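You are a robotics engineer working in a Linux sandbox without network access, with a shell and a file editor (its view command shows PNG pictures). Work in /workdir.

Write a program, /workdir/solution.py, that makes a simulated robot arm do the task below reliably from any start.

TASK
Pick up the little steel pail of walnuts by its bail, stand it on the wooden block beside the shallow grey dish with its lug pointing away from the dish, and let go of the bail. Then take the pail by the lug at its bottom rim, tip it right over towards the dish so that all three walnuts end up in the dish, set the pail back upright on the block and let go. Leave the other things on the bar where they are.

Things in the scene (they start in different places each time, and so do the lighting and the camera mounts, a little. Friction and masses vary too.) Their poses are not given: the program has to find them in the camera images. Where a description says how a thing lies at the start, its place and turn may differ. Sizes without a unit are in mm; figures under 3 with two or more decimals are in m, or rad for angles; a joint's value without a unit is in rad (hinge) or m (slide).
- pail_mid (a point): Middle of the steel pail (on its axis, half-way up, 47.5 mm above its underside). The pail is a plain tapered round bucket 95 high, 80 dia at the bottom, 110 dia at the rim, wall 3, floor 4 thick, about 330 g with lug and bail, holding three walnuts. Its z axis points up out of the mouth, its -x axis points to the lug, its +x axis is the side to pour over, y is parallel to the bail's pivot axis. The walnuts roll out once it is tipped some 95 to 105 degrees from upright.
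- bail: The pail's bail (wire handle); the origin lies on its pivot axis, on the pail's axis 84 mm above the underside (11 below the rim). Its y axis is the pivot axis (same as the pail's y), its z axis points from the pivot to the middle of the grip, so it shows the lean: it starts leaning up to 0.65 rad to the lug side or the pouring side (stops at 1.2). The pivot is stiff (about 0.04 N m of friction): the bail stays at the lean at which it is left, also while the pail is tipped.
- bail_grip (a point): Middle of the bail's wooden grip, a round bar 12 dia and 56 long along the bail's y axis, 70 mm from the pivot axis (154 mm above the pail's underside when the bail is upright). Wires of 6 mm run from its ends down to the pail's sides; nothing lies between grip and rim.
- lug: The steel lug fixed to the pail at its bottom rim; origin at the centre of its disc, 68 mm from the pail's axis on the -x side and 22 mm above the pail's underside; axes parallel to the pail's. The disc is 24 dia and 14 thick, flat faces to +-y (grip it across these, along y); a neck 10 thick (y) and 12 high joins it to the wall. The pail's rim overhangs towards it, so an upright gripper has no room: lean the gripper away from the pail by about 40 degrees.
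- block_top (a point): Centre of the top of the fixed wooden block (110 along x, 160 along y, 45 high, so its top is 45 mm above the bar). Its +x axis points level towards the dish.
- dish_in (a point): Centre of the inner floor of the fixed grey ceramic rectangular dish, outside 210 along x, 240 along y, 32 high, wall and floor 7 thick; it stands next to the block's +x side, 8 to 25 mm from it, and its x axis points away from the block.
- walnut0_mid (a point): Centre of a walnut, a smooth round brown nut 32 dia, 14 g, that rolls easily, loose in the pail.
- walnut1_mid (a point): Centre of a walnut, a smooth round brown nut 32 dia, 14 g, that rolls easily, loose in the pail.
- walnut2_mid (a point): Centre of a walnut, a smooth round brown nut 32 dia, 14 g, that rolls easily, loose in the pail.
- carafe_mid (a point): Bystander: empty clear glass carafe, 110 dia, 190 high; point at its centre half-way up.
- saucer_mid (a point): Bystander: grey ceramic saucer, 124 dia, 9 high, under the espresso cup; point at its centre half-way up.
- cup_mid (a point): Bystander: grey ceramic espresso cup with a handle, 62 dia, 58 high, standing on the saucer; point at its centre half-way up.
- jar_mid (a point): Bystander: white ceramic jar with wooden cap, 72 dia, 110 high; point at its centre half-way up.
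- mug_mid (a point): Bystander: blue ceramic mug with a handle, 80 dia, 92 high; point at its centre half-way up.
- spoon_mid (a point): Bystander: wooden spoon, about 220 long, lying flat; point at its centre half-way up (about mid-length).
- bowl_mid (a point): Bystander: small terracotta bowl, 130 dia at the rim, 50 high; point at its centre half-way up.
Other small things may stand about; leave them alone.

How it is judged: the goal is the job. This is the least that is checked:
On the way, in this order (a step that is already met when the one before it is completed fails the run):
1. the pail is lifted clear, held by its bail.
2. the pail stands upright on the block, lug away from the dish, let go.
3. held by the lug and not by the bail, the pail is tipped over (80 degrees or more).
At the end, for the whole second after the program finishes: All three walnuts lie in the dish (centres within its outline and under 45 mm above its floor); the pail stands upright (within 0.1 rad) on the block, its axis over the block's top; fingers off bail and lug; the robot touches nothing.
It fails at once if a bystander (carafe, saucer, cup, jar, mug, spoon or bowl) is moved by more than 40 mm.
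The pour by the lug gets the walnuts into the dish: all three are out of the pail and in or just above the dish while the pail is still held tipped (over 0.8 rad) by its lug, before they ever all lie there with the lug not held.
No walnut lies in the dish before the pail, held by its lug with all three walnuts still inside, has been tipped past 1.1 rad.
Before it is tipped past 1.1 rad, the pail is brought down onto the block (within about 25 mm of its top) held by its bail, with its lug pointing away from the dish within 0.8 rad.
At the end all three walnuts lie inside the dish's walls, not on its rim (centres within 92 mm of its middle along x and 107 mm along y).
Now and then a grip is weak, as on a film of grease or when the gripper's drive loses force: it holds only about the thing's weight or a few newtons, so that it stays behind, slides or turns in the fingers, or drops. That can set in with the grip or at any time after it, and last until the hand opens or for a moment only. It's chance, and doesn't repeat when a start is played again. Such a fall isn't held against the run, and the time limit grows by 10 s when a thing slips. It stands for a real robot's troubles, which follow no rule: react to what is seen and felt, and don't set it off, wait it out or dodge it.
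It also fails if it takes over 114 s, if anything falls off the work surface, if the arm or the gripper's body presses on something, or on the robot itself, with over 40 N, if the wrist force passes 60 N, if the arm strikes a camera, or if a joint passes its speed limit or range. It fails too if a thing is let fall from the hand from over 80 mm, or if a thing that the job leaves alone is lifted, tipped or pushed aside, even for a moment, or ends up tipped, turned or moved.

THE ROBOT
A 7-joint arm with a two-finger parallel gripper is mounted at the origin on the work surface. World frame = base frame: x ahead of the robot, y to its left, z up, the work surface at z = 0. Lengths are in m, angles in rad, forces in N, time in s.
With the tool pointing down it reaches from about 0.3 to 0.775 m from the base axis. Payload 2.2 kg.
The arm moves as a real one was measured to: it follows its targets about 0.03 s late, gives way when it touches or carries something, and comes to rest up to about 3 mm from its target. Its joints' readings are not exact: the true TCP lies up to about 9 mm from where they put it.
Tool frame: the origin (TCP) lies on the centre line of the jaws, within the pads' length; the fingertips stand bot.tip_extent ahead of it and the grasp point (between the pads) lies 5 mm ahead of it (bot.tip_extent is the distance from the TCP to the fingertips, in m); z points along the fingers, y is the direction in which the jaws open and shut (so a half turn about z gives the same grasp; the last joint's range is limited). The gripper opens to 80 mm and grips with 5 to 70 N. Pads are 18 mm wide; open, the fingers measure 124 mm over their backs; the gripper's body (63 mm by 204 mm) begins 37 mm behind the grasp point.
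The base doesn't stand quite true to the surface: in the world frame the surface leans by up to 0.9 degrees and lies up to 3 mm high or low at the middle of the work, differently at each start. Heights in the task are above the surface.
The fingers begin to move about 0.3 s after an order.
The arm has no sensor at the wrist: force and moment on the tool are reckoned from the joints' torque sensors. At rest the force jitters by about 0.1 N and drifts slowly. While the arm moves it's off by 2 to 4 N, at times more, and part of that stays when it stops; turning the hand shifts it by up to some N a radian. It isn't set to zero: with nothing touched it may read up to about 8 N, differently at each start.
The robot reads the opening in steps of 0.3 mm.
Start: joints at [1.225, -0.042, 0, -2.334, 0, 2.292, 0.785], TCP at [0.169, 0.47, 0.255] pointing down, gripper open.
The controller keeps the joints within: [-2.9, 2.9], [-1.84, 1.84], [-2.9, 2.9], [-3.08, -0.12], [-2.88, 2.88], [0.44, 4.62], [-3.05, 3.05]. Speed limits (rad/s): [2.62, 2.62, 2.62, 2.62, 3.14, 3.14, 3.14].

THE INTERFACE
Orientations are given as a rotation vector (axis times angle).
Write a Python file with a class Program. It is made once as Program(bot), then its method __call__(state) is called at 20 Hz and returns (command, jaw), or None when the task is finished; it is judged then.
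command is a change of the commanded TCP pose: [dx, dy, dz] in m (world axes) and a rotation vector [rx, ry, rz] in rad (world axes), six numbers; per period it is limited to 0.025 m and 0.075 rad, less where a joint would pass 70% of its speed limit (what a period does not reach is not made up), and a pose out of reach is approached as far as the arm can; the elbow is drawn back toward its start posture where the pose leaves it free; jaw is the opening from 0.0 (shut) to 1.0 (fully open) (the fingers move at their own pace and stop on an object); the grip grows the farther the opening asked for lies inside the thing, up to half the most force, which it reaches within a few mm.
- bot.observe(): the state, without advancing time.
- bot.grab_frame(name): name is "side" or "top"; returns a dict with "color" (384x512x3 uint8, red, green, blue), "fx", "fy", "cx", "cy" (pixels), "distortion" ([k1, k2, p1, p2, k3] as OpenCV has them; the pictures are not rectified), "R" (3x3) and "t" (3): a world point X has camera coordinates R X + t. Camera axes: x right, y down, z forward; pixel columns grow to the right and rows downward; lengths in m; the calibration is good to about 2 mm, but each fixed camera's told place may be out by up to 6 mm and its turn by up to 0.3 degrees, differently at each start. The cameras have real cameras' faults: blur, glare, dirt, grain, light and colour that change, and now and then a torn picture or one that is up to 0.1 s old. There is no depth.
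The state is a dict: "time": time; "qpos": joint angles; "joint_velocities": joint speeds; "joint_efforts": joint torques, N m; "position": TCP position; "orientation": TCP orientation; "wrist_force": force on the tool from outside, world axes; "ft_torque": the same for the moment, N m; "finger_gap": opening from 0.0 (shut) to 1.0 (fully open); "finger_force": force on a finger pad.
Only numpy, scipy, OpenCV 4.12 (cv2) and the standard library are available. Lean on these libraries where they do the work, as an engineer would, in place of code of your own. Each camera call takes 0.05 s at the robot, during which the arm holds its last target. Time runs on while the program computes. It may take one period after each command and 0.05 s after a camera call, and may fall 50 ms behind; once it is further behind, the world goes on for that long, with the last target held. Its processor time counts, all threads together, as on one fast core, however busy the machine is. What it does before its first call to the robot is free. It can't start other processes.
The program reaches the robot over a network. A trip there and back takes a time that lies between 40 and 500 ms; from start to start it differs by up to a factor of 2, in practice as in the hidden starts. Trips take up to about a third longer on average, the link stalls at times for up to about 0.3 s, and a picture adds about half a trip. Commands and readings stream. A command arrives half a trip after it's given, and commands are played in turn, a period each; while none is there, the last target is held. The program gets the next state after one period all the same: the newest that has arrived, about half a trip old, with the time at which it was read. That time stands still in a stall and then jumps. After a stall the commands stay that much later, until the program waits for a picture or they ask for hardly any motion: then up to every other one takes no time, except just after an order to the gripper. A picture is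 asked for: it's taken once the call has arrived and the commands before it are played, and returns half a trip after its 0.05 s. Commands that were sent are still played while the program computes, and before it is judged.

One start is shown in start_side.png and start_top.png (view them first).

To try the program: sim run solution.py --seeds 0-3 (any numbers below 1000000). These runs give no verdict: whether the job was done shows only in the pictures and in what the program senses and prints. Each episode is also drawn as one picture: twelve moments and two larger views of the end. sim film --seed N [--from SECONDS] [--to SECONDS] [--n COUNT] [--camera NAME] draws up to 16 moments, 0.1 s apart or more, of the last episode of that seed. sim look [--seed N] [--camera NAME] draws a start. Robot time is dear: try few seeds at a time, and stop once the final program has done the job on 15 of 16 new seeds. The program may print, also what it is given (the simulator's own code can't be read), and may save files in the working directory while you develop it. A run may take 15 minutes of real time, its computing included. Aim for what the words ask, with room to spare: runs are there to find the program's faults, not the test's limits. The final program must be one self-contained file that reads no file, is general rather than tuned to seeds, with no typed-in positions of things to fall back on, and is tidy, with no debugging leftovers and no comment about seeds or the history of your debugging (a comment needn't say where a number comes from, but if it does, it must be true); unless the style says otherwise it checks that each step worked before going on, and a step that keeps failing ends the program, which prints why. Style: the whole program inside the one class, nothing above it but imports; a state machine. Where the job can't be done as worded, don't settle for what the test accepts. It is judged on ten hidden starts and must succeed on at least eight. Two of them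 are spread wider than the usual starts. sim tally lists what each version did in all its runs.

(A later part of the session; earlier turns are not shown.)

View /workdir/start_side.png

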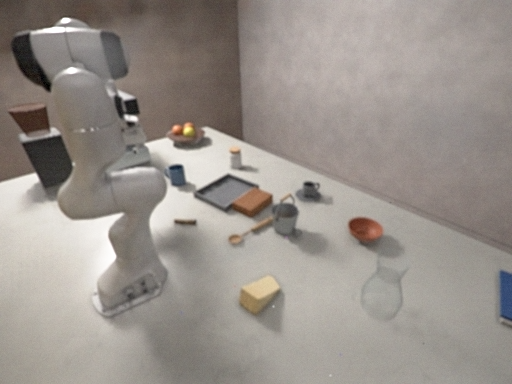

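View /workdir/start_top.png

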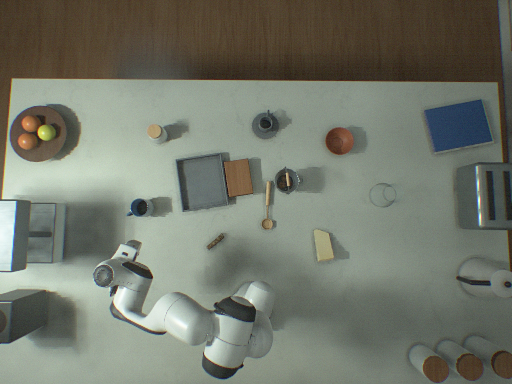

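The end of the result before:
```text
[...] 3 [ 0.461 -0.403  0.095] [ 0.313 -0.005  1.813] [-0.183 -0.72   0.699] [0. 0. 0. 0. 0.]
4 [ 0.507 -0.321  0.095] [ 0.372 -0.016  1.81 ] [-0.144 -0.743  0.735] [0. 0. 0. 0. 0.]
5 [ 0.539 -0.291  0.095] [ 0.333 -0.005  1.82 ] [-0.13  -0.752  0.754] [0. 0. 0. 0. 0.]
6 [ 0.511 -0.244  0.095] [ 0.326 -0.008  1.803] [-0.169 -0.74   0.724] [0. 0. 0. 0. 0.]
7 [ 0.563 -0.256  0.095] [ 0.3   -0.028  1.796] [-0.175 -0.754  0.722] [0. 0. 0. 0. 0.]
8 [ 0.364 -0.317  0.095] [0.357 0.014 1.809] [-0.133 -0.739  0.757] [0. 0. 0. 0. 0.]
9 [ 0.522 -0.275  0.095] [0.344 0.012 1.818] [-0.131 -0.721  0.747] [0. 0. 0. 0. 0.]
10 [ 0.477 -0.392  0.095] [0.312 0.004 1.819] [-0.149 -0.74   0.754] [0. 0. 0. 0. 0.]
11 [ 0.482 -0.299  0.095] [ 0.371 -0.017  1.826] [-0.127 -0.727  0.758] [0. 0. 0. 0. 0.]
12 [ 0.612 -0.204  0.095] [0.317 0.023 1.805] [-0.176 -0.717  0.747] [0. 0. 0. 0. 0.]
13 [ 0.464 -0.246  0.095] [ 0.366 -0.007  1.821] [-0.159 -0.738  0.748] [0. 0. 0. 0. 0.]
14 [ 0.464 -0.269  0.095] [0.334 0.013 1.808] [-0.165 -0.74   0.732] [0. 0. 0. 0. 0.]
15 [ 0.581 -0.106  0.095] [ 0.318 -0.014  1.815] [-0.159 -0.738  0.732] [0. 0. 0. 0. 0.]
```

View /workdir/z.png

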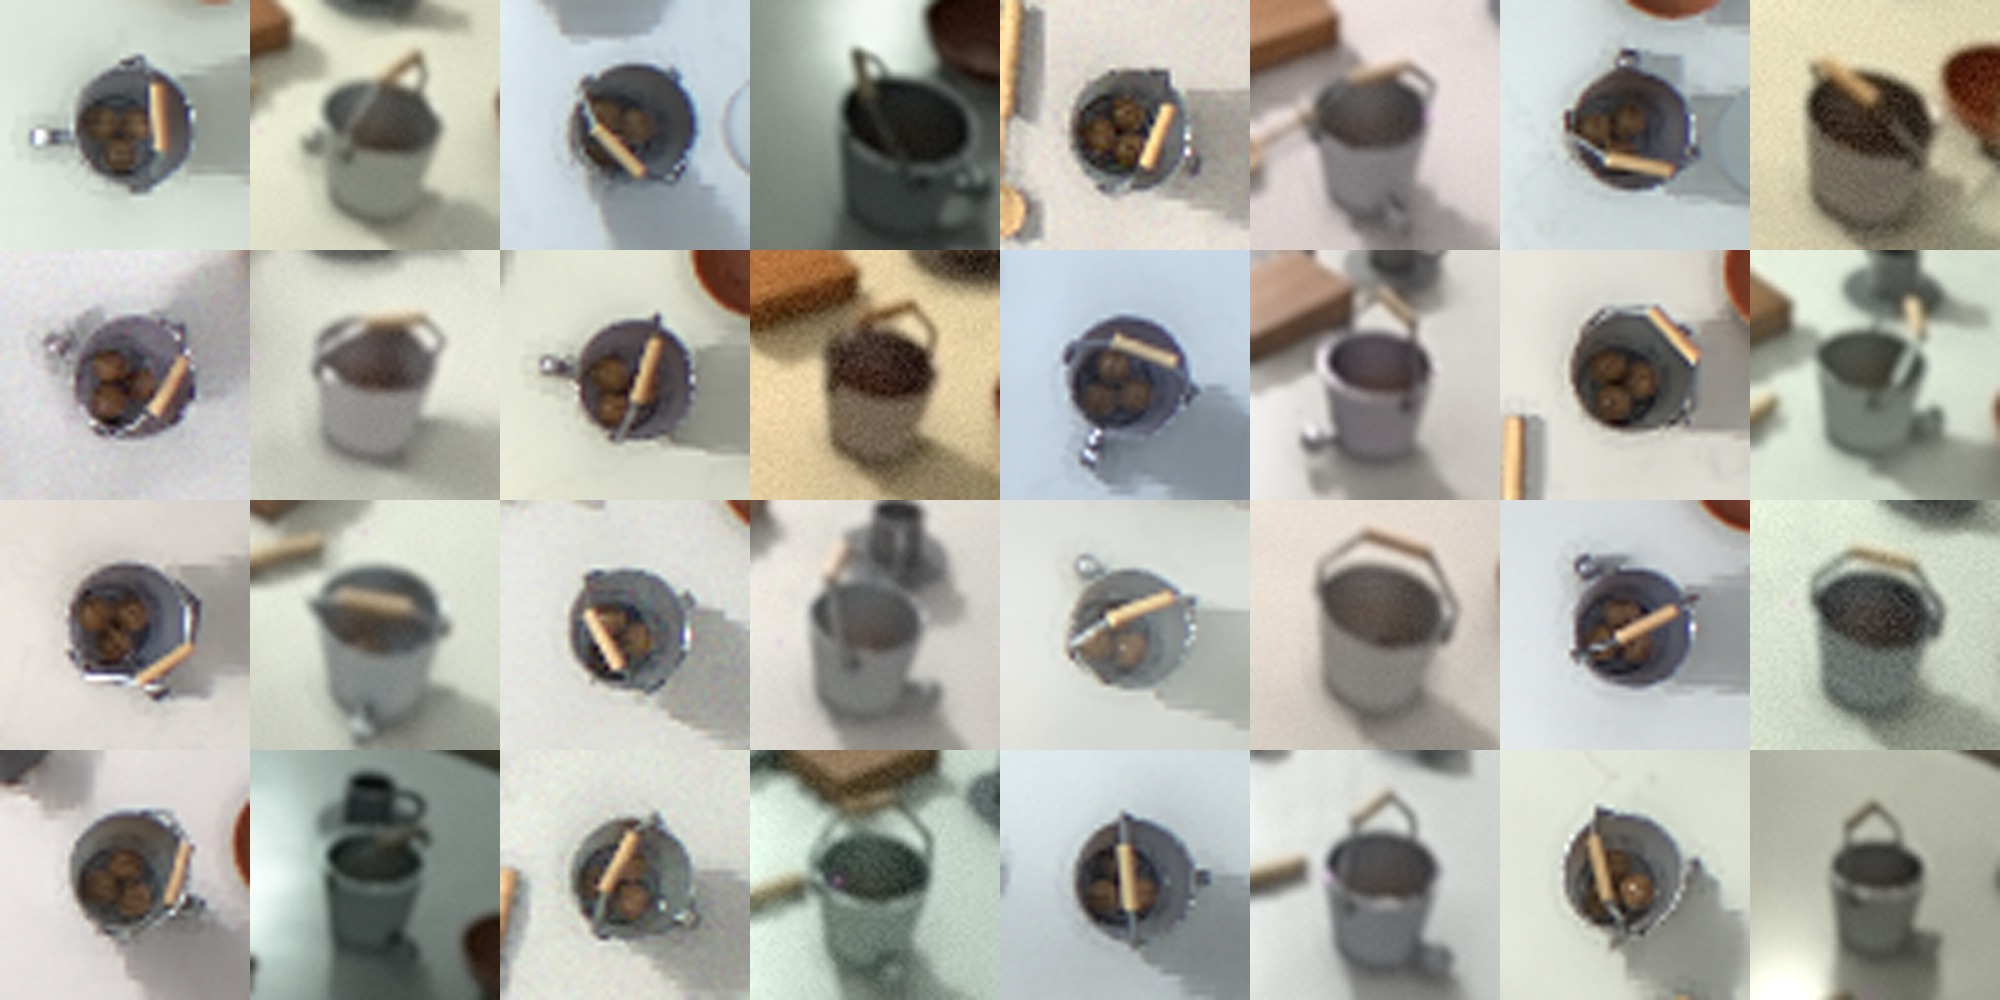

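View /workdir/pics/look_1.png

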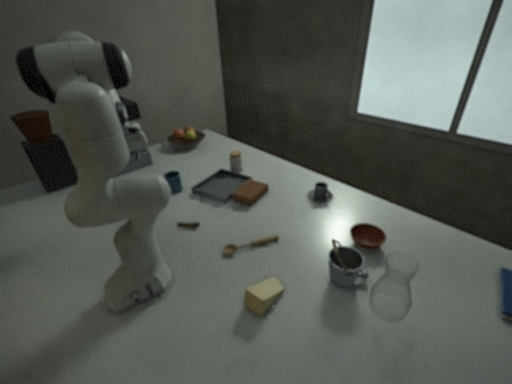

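```bash
cd /workdir; cat > kin.py <<'E'
import numpy as np
from scipy.spatial.transform import Rotation as Ro
A=[0,0,0,.0825,-.0825,0,.088];D=[.333,0,.316,0,.384,0,0];AL=np.array([0,-1,1,1,-1,1,1])*np.pi/2
Q0=np.array([1.225,-.042,0,-2.334,0,2.292,.785])
def fk(q,L=.2056):
    T=np.eye(4);o=[];z=[]
    for a,d,al,t in zip(A,D,AL,q):
        c,s,ca,sa=np.cos(t),np.sin(t),np.cos(al),np.sin(al)
        T=T@np.array([[c,-s,0,a],[s*ca,c*ca,-sa,-d*sa],[s*sa,c*sa,ca,d*ca],[0,0,0,1]]);o.append(T[:3,3]);z.append(T[:3,2])
    p=T[:3,3]+L*T[:3,2];R=T[:3,:3]@Ro.from_euler('z',-np.pi/4).as_matrix()
    return p,R,np.vstack([np.cross(z,p-np.array(o)).T,np.array(z).T]),np.array(o)
def go(q,p1,R1,n=40):
    p0,R0,_,_=fk(q);w=Ro.from_matrix(R1@R0.T).as_rotvec()
    for s in np.linspace(0,1,n):
        for _ in range(3):
            p,R,J,o=fk(q);e=np.r_[p0+s*(p1-p0)-p,Ro.from_matrix(Ro.from_rotvec(w*s).as_matrix()@R0@R.T).as_rotvec()]
            Ji=np.linalg.pinv(J);q=q+Ji@e+(np.eye(7)-Ji@J)@(Q0-q)*K
    return q
if __name__=='__main__':
  print(fk(np.array([1.2247225,-.042475,0,-2.3365,0,2.29219,.7854]))[0])
  np.set_printoptions(precision=2,suppress=True,linewidth=150)
  for K in [.02,.05*np.array([0,0,1,0,0,0,0])]:
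   for b,yaw in [((.45,.05),1.2),((.62,.15),1.2),((.45,.15),1.95),((.62,-.05),1.95)]:
    q=Q0;B=Ro.from_euler('z',yaw);print(b,yaw)
    for th,x,z in [(40,0,.2),(0,-.068,.067),(40,-.03,.135),(81,.045,.16),(120,.12,.16),(130,.13,.17)]:
        R=(B*Ro.from_euler('y',th-40,degrees=True)*Ro.from_euler('x',np.pi)).as_matrix()
        q=go(q,np.r_[b,0]+B.apply([x,0,z]),R);r=fk(q);print(th,q,r[3][4],np.linalg.svd(r[2])[1][-1].round(3))
E
python3 kin.py
cat > vis.py <<'E'
import cv2
import numpy as np
from scipy import ndimage, optimize
from scipy.spatial.transform import Rotation


class V:
    def prep(self, frames):
        view = dict(frames[0])
        stack = np.sort([f["color"] for f in frames], axis=0).astype(np.float32)
        image = stack[1:-1].mean(axis=0) + 4.0
        small = cv2.resize(image, None, fx=0.25, fy=0.25, interpolation=cv2.INTER_AREA)
        bar = cv2.medianBlur(np.clip(small, 1, 255).astype(np.uint8), 31).astype(np.float32)
        bar = cv2.resize(cv2.GaussianBlur(bar, (0, 0), 3), image.shape[1::-1])
        view["image"] = image / bar
        return view

    @staticmethod
    def project(view, points):
        cam = points @ view["R"].T + view["t"]
        x, y = cam[..., 0] / cam[..., 2], cam[..., 1] / cam[..., 2]
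        k1, k2, p1, p2, k3 = view["distortion"]
        if np.any(view["distortion"]):
            r2 = x * x + y * y
            gain = 1 + r2 * (k1 + r2 * (k2 + r2 * k3))
            x, y = (x * gain + 2 * p1 * x * y + p2 * (r2 + 2 * x * x),
                    y * gain + 2 * p2 * x * y + p1 * (r2 + 2 * y * y))
        return np.stack([view["fx"] * x + view["cx"], view["fy"] * y + view["cy"]], axis=-1)

    def sample(self, view, image, points):
        pixels = self.project(view, points).astype(np.float32)
        values = cv2.remap(image, pixels.reshape(-1, pixels.shape[-2], 2), None, cv2.INTER_LINEAR, borderMode=cv2.BORDER_REPLICATE)
        return values.reshape(pixels.shape[:-1] + image.shape[2:])

    @staticmethod
    def grid(xs, ys, zs):
        return np.stack(np.meshgrid(xs, ys, zs, indexing="ij"), axis=-1).reshape(-1, 3)

    @staticmethod
    def ring(radius, z, count=48):
        a = np.linspace(0, 2 * np.pi, count, endpoint=False)
        return np.stack([radius * np.cos(a), radius * np.sin(a), np.full(count, z)], axis=-1)

    @staticmethod
    def turn(axis, angle):
        return Rotation.from_euler(axis, angle).as_matrix()

    @staticmethod
    def climb(score, start, steps):
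        simplex = np.vstack([start, start + np.diag(steps)])
        best = optimize.minimize(lambda v: -score(v), start, method="Nelder-Mead",
                                 options=dict(initial_simplex=simplex, xatol=2e-4, fatol=1e-4, maxfev=250))
        return best.x, -best.fun

    def area(self, step, z):
        xs, ys = np.arange(0.2, 0.85, step), np.arange(-0.72, 0.6, step)
        return self.grid(xs, ys, [z]).reshape(len(xs), len(ys), 3)

    @staticmethod
    def peaks(score, places, count):
        tops = score == ndimage.maximum_filter(score, 7)
        return places[tops][np.argsort(-score[tops])[:count]]

    def outline(self, hx, hy, z, grow):
        t = np.linspace(-0.85, 0.85, 14)
        return np.vstack([self.grid([s * (hx + grow)], t * hy, [z]) for s in (-1, 1)] +
                         [self.grid(t * hx, [s * (hy + grow)], [z]) for s in (-1, 1)])

    def find_block(self, top):
        image = top["image"]
        log = np.log(image)
        warm = np.clip(log[..., 0] - log[..., 2], 0, 0.5)
        red = cv2.GaussianBlur(image[..., 0] - image[..., 2], (0, 0), 0.6)
        grey = cv2.GaussianBlur(log.mean(axis=2), (0, 0), 0.6)
        places = self.area(0.006, 0.045)
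        flat = self.sample(top, warm, places)
        cells = self.grid(*[np.arange(-20, 21) * 0.006] * 2, [0])
        yaws = np.arange(0, np.pi, np.pi / 24)
        scores = []
        for yaw in yaws:
            out = (np.abs(cells @ self.turn("z", yaw))[:, :2] - [0.055, 0.08]).max(axis=1)
            inside, around = out < 0, (out > 0.004) & (out < 0.02)
            scores.append(cv2.filter2D(flat, -1, (inside / inside.sum() - around / around.sum()).reshape(41, 41)))
        k, i, j = np.unravel_index(np.argmax(scores), np.shape(scores))
        def step(img, v, size):
            inner, outer = (self.sample(top, img, self.outline(*size, g) @ self.turn("z", v[2]).T + [v[0], v[1], 0]) for g in (-0.0035, 0.0035))
            return inner - outer
        v, s = self.climb(lambda v: step(red, v, (0.055, 0.08, 0.045)).mean(), np.r_[places[i, j, :2], yaws[k]], [0.004, 0.004, 0.06])
        floor = self.grid(np.linspace(0.09, 0.25, 9), np.linspace(-0.09, 0.09, 9), [0.007])
        centre = np.r_[v[:2], 0]
        yaw = min((v[2], v[2] - np.pi), key=lambda a: np.median(self.sample(top, grey, floor @ self.turn("z", a).T + centre)))
        def dish(w):
            return np.tanh(-step(grey, w, (0.105, 0.12, 0.032)) / 0.5).mean()
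        starts = [np.r_[(centre + self.turn("z", yaw) @ o)[:2], yaw] for o in self.grid(np.arange(0.166, 0.19, 0.004), np.arange(-0.04, 0.041, 0.005), [0])]
        w, s2 = self.climb(dish, max(starts, key=dish), [0.003, 0.003, 0.03])
        return centre, yaw, w, np.max(scores), s, s2

    def pail_edge(self, top, log, feet):
        eye = -top["R"].T @ top["t"]
        feet = feet[..., None, :]
        rays = self.ring(1, 0, 40)
        shrink = (eye[2] - feet[..., 2:] - 0.095) / (eye[2] - feet[..., 2:])
        rim = feet + [0, 0, 0.095] + 0.055 * rays
        base = eye + (feet + 0.04 * rays - eye) * shrink
        edge = np.where(((base - rim) * rays).sum(axis=-1, keepdims=True) > 0, base, rim)
        jump = self.sample(top, log, edge + 0.004 * rays) - self.sample(top, log, edge - 0.004 * rays)
        return np.tanh(jump / 0.25).mean(axis=-1)

    def grip_score(self, top, wood, middles, yaws):
        along = np.stack([-np.sin(yaws), np.cos(yaws), 0 * yaws], axis=-1)[..., None, :]
        across = np.stack([np.cos(yaws), np.sin(yaws), 0 * yaws], axis=-1)[..., None, :]
        line = middles[..., None, :] + np.linspace(-0.024, 0.024, 13)[:, None] * along
        a, b, c, d = (self.sample(top, wood, line + o * across) for o in (-0.011, -0.0025, 0.0025, 0.011))
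        ridge = (b + c - 0.7 * (a + d)) / 2
        return ridge.mean(axis=-1) - 0.5 * ridge.std(axis=-1)

    def find_pail(self, top, places):
        image = top["image"]
        red = cv2.GaussianBlur(image[..., 0], (0, 0), 0.6)
        wood = image[..., 0] * 0.8 + image[..., 1] * 0.35 - image[..., 2]
        found = []
        yaws, leans, _ = self.grid(np.arange(0, np.pi, 0.08), np.arange(-1.2, 1.21, 0.05), [0]).T
        for foot in self.peaks(self.pail_edge(top, red, places), places, 6):
            xy, round_ = self.climb(lambda v: self.pail_edge(top, red, np.r_[v, foot[2]]), foot[:2], [0.003, 0.003])
            foot = np.r_[xy, foot[2]]
            def bar(yaw, lean):
                mid = foot + np.stack([0.07 * np.sin(lean) * np.cos(yaw), 0.07 * np.sin(lean) * np.sin(yaw), 0.084 + 0.07 * np.cos(lean)], axis=-1)
                return self.grip_score(top, wood, mid, yaw)
            k = np.argmax(bar(yaws, leans))
            v, s = self.climb(lambda v: bar(*v), np.r_[yaws[k], leans[k]], [0.05, 0.03])
            wall = np.median(self.sample(top, image, foot + self.ring(0.047, 0.095)), axis=0)
            found.append((round_ * s * (wall[0] < 1.4 * wall[2]), round_, s, foot, *v, wall[0]/wall[2]))
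        found.sort(key=lambda f: -f[0])
        return found

    def lug_evidence(self, view, foot, yaw):
        hull = cv2.convexHull(self.project(view, foot + np.vstack([self.ring(0.04, 0), self.ring(0.056, 0.095)])).astype(np.float32))
        disc = self.grid(np.linspace(-0.077, -0.059, 5), [-0.005, 0, 0.005], [0.015, 0.022, 0.029]) @ self.turn("z", yaw).T + foot
        px = self.project(view, disc)
        out = np.array([-cv2.pointPolygonTest(hull, tuple(p), True) for p in px])
        seen = out > 1.5
        if seen.sum() < 3:
            return 0, 0
        mask = np.zeros(view["image"].shape[:2], np.uint8)
        cv2.fillConvexPoly(mask, np.round(hull * 16).astype(np.int32), 1, shift=4)
        dist = cv2.distanceTransform(1 - mask, cv2.DIST_L2, 5)
        mid = px[seen].mean(axis=0)
        rad = mid - hull[:, 0].mean(axis=0); rad /= np.linalg.norm(rad)
        tan = np.array([-rad[1], rad[0]])
        w = np.ptp(px[seen] @ tan) + 3
        g = np.log(view["image"].mean(axis=2))
        at = lambda p: ndimage.map_coordinates(g, p.T[::-1], order=1)
        c, a, b = (at(px[seen] + k * w * tan) for k in (0, -1, 1))
        return seen.mean(), np.abs(c - np.clip(c, np.minimum(a, b), np.maximum(a, b))).mean()

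    def find_carafe(self, top):
        grey = cv2.GaussianBlur(np.log(top["image"].mean(axis=2)), (0, 0), 0.6)
        lines = cv2.morphologyEx(grey, cv2.MORPH_BLACKHAT, np.ones((5, 5), np.uint8))
        lines = np.minimum(lines, 0.08) * (cv2.blur(grey, (5, 5)) > -0.45)
        places = self.area(0.005, 0)
        f = lambda r, z: self.sample(top, lines, places[..., None, :].reshape(len(places), -1, 1, 3)[:, :, 0][:, :, None].__add__(self.ring(r, z, 24)).reshape(len(places), -1, 3)).reshape(*places.shape[:2], -1).mean(axis=-1)
        score = f(0.054, 0.05) + f(0.036, 0.19) - f(0.066, 0.05) - f(0.024, 0.19)
        p = self.peaks(score, places, 2)
        return p, np.sort(score[score == ndimage.maximum_filter(score, 21)])[::-1][:2]
E
cat > tv.py <<'E'
import pickle,glob,time
from vis import *
np.set_printoptions(precision=3,suppress=True,linewidth=170)
v=V();ims=[]
for i,f in enumerate(sorted(glob.glob('data/cap_*.pkl'))):
    st,fr=pickle.load(open(f,'rb'));t=time.process_time()
    top,side=v.prep(fr['top']),v.prep(fr['side'])
    c,yaw,w,*s=v.find_block(top)
    F=v.find_pail(top,v.area(.006,0));_,_,_,foot,py,lean,_=F[0]
    ev=np.array([[v.lug_evidence(k,foot,py+a) for k in (top,side)] for a in (0,np.pi)])
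    ca,cs=v.find_carafe(top)
    print(i,c,round(yaw,3),(np.r_[w[:2],0]-c)@v.turn('z',w[2]),round(w[2]-yaw,3),np.array(s),'t',round(time.process_time()-t,2))
    print('   ',foot,np.array([py,lean]),np.array(F[0][:3]+F[0][-1:]),np.array(F[1][:3]),'lug',ev[0].ravel(),ev[1].ravel(),'\n    car',ca[0],cs)
    S=3;im=cv2.resize(np.clip(top['image'][:,:,::-1]*200,0,255).astype(np.uint8),None,fx=S,fy=S,interpolation=cv2.INTER_CUBIC)
    def dr(P,col):
        for p in v.project(top,P): cv2.circle(im,tuple(np.round((p+.5)*S-.5).astype(int)),1,col,-1)
    dr(v.outline(.055,.08,.045,0)@v.turn('z',yaw).T+c,(0,255,0));dr(v.outline(.105,.12,.032,0)@v.turn('z',w[2]).T+[*w[:2],0],(0,255,255))
    dr(foot+v.ring(.055,.095,20),(0,255,0));dr(foot+v.grid([.07*np.sin(lean)],[-.028,0,.028],[.084+.07*np.cos(lean)])@v.turn('z',py).T,(255,0,0));dr(foot+np.array([[-.068,0,.022]])@v.turn('z',py).T,(0,0,255))
    dr(ca[0]+v.ring(.036,.19,8),(0,0,255));dr(ca[0]+v.ring(.054,.05,8),(255,0,255))
    ims.append(im[110*S:230*S,140*S:410*S])
ims+=[ims[0]*0]*2
cv2.imwrite('z.png',np.vstack([np.hstack(ims[i:i+3]) for i in range(0,18,3)]))
E
python3 tv.py
```

View /workdir/z.png

```text
[0.16929948 0.46951271 0.25417051]
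(0.45, 0.05) 1.2
40 [ 0.77 -0.09 -0.67 -2.54 -0.09  2.46 -0.24] [0.36 0.03 0.41] 0.134
0 [ 0.33  0.33 -0.51 -2.53  1.47  2.3  -1.88] [ 0.36 -0.07  0.27] 0.17
40 [ 0.6   0.07 -0.54 -2.6   0.08  2.66 -0.42] [0.35 0.02 0.34] 0.122
81 [ 0.79  0.35 -0.43 -2.13 -0.4   1.92  0.17] [0.45 0.19 0.36] 0.196
120 [ 0.89  0.91 -0.39 -1.48 -0.5   1.19  0.15] [0.51 0.36 0.27] 0.141
130 [ 0.91  1.03 -0.41 -1.34 -0.56  1.03  0.08] [0.52 0.38 0.24] 0.125
(0.62, 0.15) 1.2
40 [ 0.54  0.44 -0.33 -1.85  0.18  2.26 -0.29] [0.53 0.14 0.41] 0.173
0 [-0.07  0.58  0.14 -2.05  1.26  2.55 -1.49] [0.5  0.03 0.26] 0.185
40 [ 0.42  0.49 -0.23 -1.94  0.16  2.42 -0.32] [0.52 0.11 0.34] 0.185
81 [ 0.63  0.93 -0.31 -1.14 -0.26  1.54  0.02] [0.61 0.3  0.36] 0.094
120 [ -33.47   48.38   50.85 -100.85   29.97   55.69 -135.62] [0.39 0.59 0.21] 0.027
130 [-131.5   150.34  -65.01  -50.96  -22.05  232.12  -32.76] [-0.29 -0.38  0.86] 0.026
(0.45, 0.15) 1.95
40 [ 0.87 -0.01 -0.55 -2.47 -0.01  2.45 -0.83] [0.37 0.12 0.41] 0.155
0 [ 0.18  0.47 -0.18 -2.21  0.9   2.13 -1.86] [0.46 0.   0.27] 0.214
40 [ 0.54  0.15 -0.27 -2.48  0.08  2.62 -0.96] [0.37 0.1  0.34] 0.19
81 [ 0.95  0.2  -0.33 -2.35 -0.79  2.17  0.04] [0.35 0.25 0.36] 0.213
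120 [ 1.24  0.6  -0.31 -2.01 -0.88  1.54  0.24] [0.29 0.42 0.27] 0.202
130 [ 1.32  0.7  -0.36 -1.94 -0.89  1.41  0.23] [0.28 0.44 0.24] 0.196
(0.62, -0.05) 1.95
40 [ 0.34  0.41 -0.46 -1.92  0.23  2.28 -1.4 ] [ 0.53 -0.03  0.41] 0.173
0 [-0.37  0.96  0.08 -1.29  0.46  1.75 -1.68] [ 0.62 -0.21  0.27] 0.115
40 [-0.03  0.52 -0.1  -1.88  0.07  2.4  -1.33] [ 0.54 -0.06  0.34] 0.181
81 [ 0.62  0.44 -0.55 -2.1  -0.84  2.5  -0.34] [0.49 0.06 0.34] 0.176
120 [ 1.    0.68 -0.62 -2.03 -1.17  1.97  0.16] [0.46 0.22 0.27] 0.194
130 [ 1.07  0.76 -0.64 -2.   -1.19  1.84  0.2 ] [0.45 0.24 0.24] 0.194
(0.45, 0.05) 1.2
40 [ 0.77 -0.09 -0.66 -2.54 -0.09  2.46 -0.24] [0.36 0.04 0.41] 0.134
0 [ 0.32  0.32 -0.5  -2.53  1.46  2.31 -1.88] [ 0.36 -0.07  0.27] 0.171
40 [ 0.59  0.07 -0.53 -2.6   0.08  2.66 -0.42] [0.35 0.02 0.34] 0.124
81 [ 0.79  0.35 -0.43 -2.13 -0.4   1.92  0.18] [0.45 0.19 0.36] 0.196
120 [ 0.89  0.91 -0.39 -1.48 -0.5   1.19  0.15] [0.51 0.36 0.27] 0.141
130 [ 0.91  1.03 -0.41 -1.34 -0.56  1.03  0.08] [0.52 0.38 0.24] 0.125
(0.62, 0.15) 1.2
40 [ 0.54  0.44 -0.32 -1.85  0.18  2.26 -0.29] [0.53 0.14 0.41] 0.173
0 [-0.08  0.58  0.13 -2.05  1.25  2.55 -1.49] [0.5  0.02 0.26] 0.185
40 [ 0.43  0.49 -0.24 -1.94  0.17  2.42 -0.33] [0.52 0.12 0.34] 0.185
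81 [ 0.63  0.93 -0.31 -1.14 -0.26  1.54  0.02] [0.61 0.3  0.36] 0.094
120 [  74.32  -17.44  116.4   132.37   -9.32 -140.56  -15.71] [ 0.32 -0.56  0.29] 0.123
130 [ 190.7    71.19   34.74  173.3     5.2  -103.78  -17.03] [-0.06  0.19  0.62] 0.104
(0.45, 0.15) 1.95
40 [ 0.87 -0.01 -0.54 -2.47 -0.01  2.45 -0.83] [0.37 0.12 0.41] 0.156
0 [ 0.17  0.47 -0.16 -2.21  0.89  2.14 -1.86] [0.46 0.01 0.27] 0.215
40 [ 0.53  0.15 -0.27 -2.48  0.08  2.62 -0.96] [0.37 0.1  0.34] 0.19
81 [ 0.95  0.2  -0.33 -2.35 -0.79  2.17  0.04] [0.35 0.25 0.36] 0.213
120 [ 1.24  0.6  -0.31 -2.01 -0.88  1.54  0.24] [0.29 0.42 0.27] 0.202
130 [ 1.32  0.7  -0.36 -1.94 -0.89  1.41  0.23] [0.28 0.44 0.24] 0.196
(0.62, -0.05) 1.95
40 [ 0.34  0.41 -0.44 -1.92  0.23  2.28 -1.39] [ 0.53 -0.02  0.4 ] 0.174
0 [-0.38  0.96  0.09 -1.29  0.46  1.75 -1.68] [ 0.62 -0.21  0.27] 0.115
40 [-0.03  0.52 -0.1  -1.88  0.07  2.4  -1.33] [ 0.54 -0.06  0.34] 0.181
81 [ 0.62  0.44 -0.55 -2.1  -0.84  2.5  -0.34] [0.49 0.06 0.34] 0.176
120 [ 1.    0.68 -0.62 -2.03 -1.17  1.97  0.16] [0.46 0.22 0.27] 0.194
130 [ 1.07  0.76 -0.64 -2.   -1.19  1.84  0.2 ] [0.45 0.24 0.24] 0.194
0 [ 0.566 -0.039  0.   ] 1.272 [0.176 0.008 0.   ] 0.006 [0.43  0.191 0.32 ] t 0.58
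    [ 0.508 -0.317  0.   ] [ 1.56  -0.177] [0.271 0.718 0.378 0.946] [0.065 0.654 0.1  ] lug [0.089 0.017 1.    0.006] [1.    0.211 0.378 0.113] 
    car [ 0.37  -0.505  0.   ] [0.081 0.043]
1 [0.578 0.167 0.   ] 1.834 [0.172 0.001 0.   ] 0.001 [0.421 0.156 0.439] t 0.48
    [ 0.455 -0.426  0.   ] [2.3  0.55] [0.271 0.769 0.352 0.963] [0.049 0.429 0.115] lug [0.    0.    0.978 0.053] [1.    0.003 1.    0.   ] 
    car [ 0.455 -0.575  0.   ] [0.083 0.045]
2 [0.453 0.018 0.   ] 1.322 [0.169 0.007 0.   ] 0.01 [0.46  0.233 0.489] t 0.49
    [ 0.386 -0.222  0.   ] [ 1.218 -0.286] [0.287 0.669 0.428 0.991] [0.072 0.466 0.155] lug [0.289 0.359 0.689 0.035] [1.    0.041 0.    0.   ] 
    car [ 0.47 -0.52  0.  ] [0.077 0.039]
3 [0.548 0.016 0.   ] 1.613 [ 0.161 -0.002  0.   ] 0.008 [0.402 0.158 0.567] t 0.54
    [ 0.459 -0.4    0.   ] [2.998 0.505] [0.258 0.711 0.363 1.104] [0.053 0.615 0.086] lug [0.333 0.408 0.    0.   ] [1.    0.004 0.844 0.011] 
    car [ 0.265 -0.285  0.   ] [0.041 0.039]
4 [0.563 0.047 0.   ] 1.498 [ 0.179 -0.     0.   ] 0.005 [0.452 0.241 0.461] t 0.51
    [ 0.509 -0.324  0.   ] [ 1.045 -0.302] [0.209 0.637 0.328 0.953] [0.148 0.427 0.346] lug [0.333 0.016 0.689 0.001] [1.   0.32 0.   0.  ] 
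    car [ 0.455 -0.565  0.   ] [0.078 0.034]
5 [ 0.641 -0.063  0.   ] 1.315 [ 0.17  -0.005  0.   ] 0.007 [0.438 0.202 0.433] t 0.52
    [ 0.537 -0.292  0.   ] [1.291 0.01 ] [0.249 0.717 0.347 0.976] [0.08  0.769 0.104] lug [0.267 0.004 0.867 0.075] [1.    0.428 0.    0.   ] 
    car [ 0.44 -0.53  0.  ] [0.08 0.04]
6 [ 0.592 -0.032  0.   ] 1.435 [0.16  0.001 0.   ] -0.001 [0.461 0.196 0.49 ] t 0.49
    [ 0.514 -0.241  0.   ] [ 2.737 -0.222] [0.232 0.697 0.333 0.958] [0.057 0.423 0.135] lug [0.156 0.009 0.6   0.   ] [1.    0.083 1.    0.078] 
    car [ 0.455 -0.585  0.   ] [0.078 0.042]
7 [ 0.584 -0.015  0.   ] 1.406 [0.164 0.008 0.   ] 0.012 [0.463 0.188 0.522] t 0.48
    [ 0.562 -0.251  0.   ] [ 2.321 -0.682] [0.247 0.637 0.387 1.077] [0.061 0.707 0.086] lug [0.    0.    1.    0.041] [1.    0.001 1.    0.002] 
    car [ 0.395 -0.53   0.   ] [0.09  0.043]
8 [ 0.51  -0.026  0.   ] 1.738 [ 0.176 -0.005  0.   ] 0.006 [0.443 0.192 0.512] t 0.49
    [ 0.374 -0.304  0.   ] [ 0.628 -0.823] [0.199 0.54  0.369 0.897] [0.055 0.639 0.085] lug [0.378 0.044 0.667 0.001] [1.    0.004 0.    0.   ] 
    car [ 0.385 -0.585  0.   ] [0.069 0.035]
9 [0.596 0.044 0.   ] 1.735 [0.171 0.024 0.   ] -0.003 [0.439 0.196 0.398] t 0.49
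    [ 0.522 -0.268  0.   ] [2.041 0.463] [0.232 0.709 0.327 0.931] [0.048 0.547 0.088] lug [0.    0.    1.    0.001] [1.    0.001 1.    0.001] 
    car [ 0.465 -0.515  0.   ] [0.071 0.037]
10 [ 0.476 -0.059  0.   ] 1.292 [0.161 0.018 0.   ] -0.005 [0.417 0.198 0.456] t 0.51
    [ 0.475 -0.39   0.   ] [0.368 0.191] [0.228 0.618 0.368 0.958] [0.052 0.592 0.088] lug [0.8   0.001 0.6   0.001] [0.733 0.166 0.    0.   ] 
    car [ 0.385 -0.61   0.   ] [0.06 0.04]
11 [0.472 0.08  0.   ] 1.354 [ 0.166 -0.019  0.   ] 0.007 [0.458 0.234 0.483] t 0.5
    [ 0.482 -0.296  0.   ] [ 0.51 -0.02] [0.23  0.698 0.329 0.963] [0.06  0.457 0.131] lug [0.6   0.002 0.533 0.   ] [0.8   0.428 0.    0.   ] 
    car [ 0.365 -0.585  0.   ] [0.085 0.044]
12 [0.457 0.181 0.   ] 1.375 [ 0.163 -0.007  0.   ] 0.012 [0.452 0.193 0.506] t 0.49
    [ 0.614 -0.204  0.   ] [ 1.279 -0.497] [0.174 0.599 0.291 1.068] [0.054 0.46  0.118] lug [0.444 0.101 0.756 0.062] [0.978 0.001 0.    0.   ] 
    car [ 0.42  -0.545  0.   ] [0.082 0.042]
13 [ 0.683 -0.037  0.   ] 1.425 [0.161 0.021 0.   ] 0.004 [0.449 0.188 0.543] t 0.5
    [ 0.463 -0.243  0.   ] [1.04 0.3 ] [0.226 0.699 0.323 1.001] [0.056 0.508 0.111] lug [0.4   0.164 0.578 0.012] [1.    0.016 0.    0.   ] 
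    car [ 0.49 -0.62  0.  ] [0.072 0.044]
14 [0.677 0.117 0.   ] 1.789 [0.17  0.007 0.   ] 0.004 [0.449 0.194 0.329] t 0.49
    [ 0.462 -0.268  0.   ] [1.666 0.204] [0.238 0.701 0.339 0.987] [0.081 0.334 0.243] lug [0.089 0.262 1.    0.043] [1.    0.    0.489 0.037] 
    car [ 0.395 -0.62   0.   ] [0.067 0.036]
15 [0.444 0.112 0.   ] 1.3 [ 0.169 -0.011  0.   ] 0.01 [0.463 0.194 0.404] t 0.55
    [ 0.585 -0.097  0.   ] [1.793 0.307] [0.174 0.645 0.269 0.993] [0.083 0.364 0.229] lug [0.4   0.073 1.    0.   ] [0.956 0.003 0.689 0.   ] 
    car [ 0.41 -0.58  0.  ] [0.085 0.046]
```

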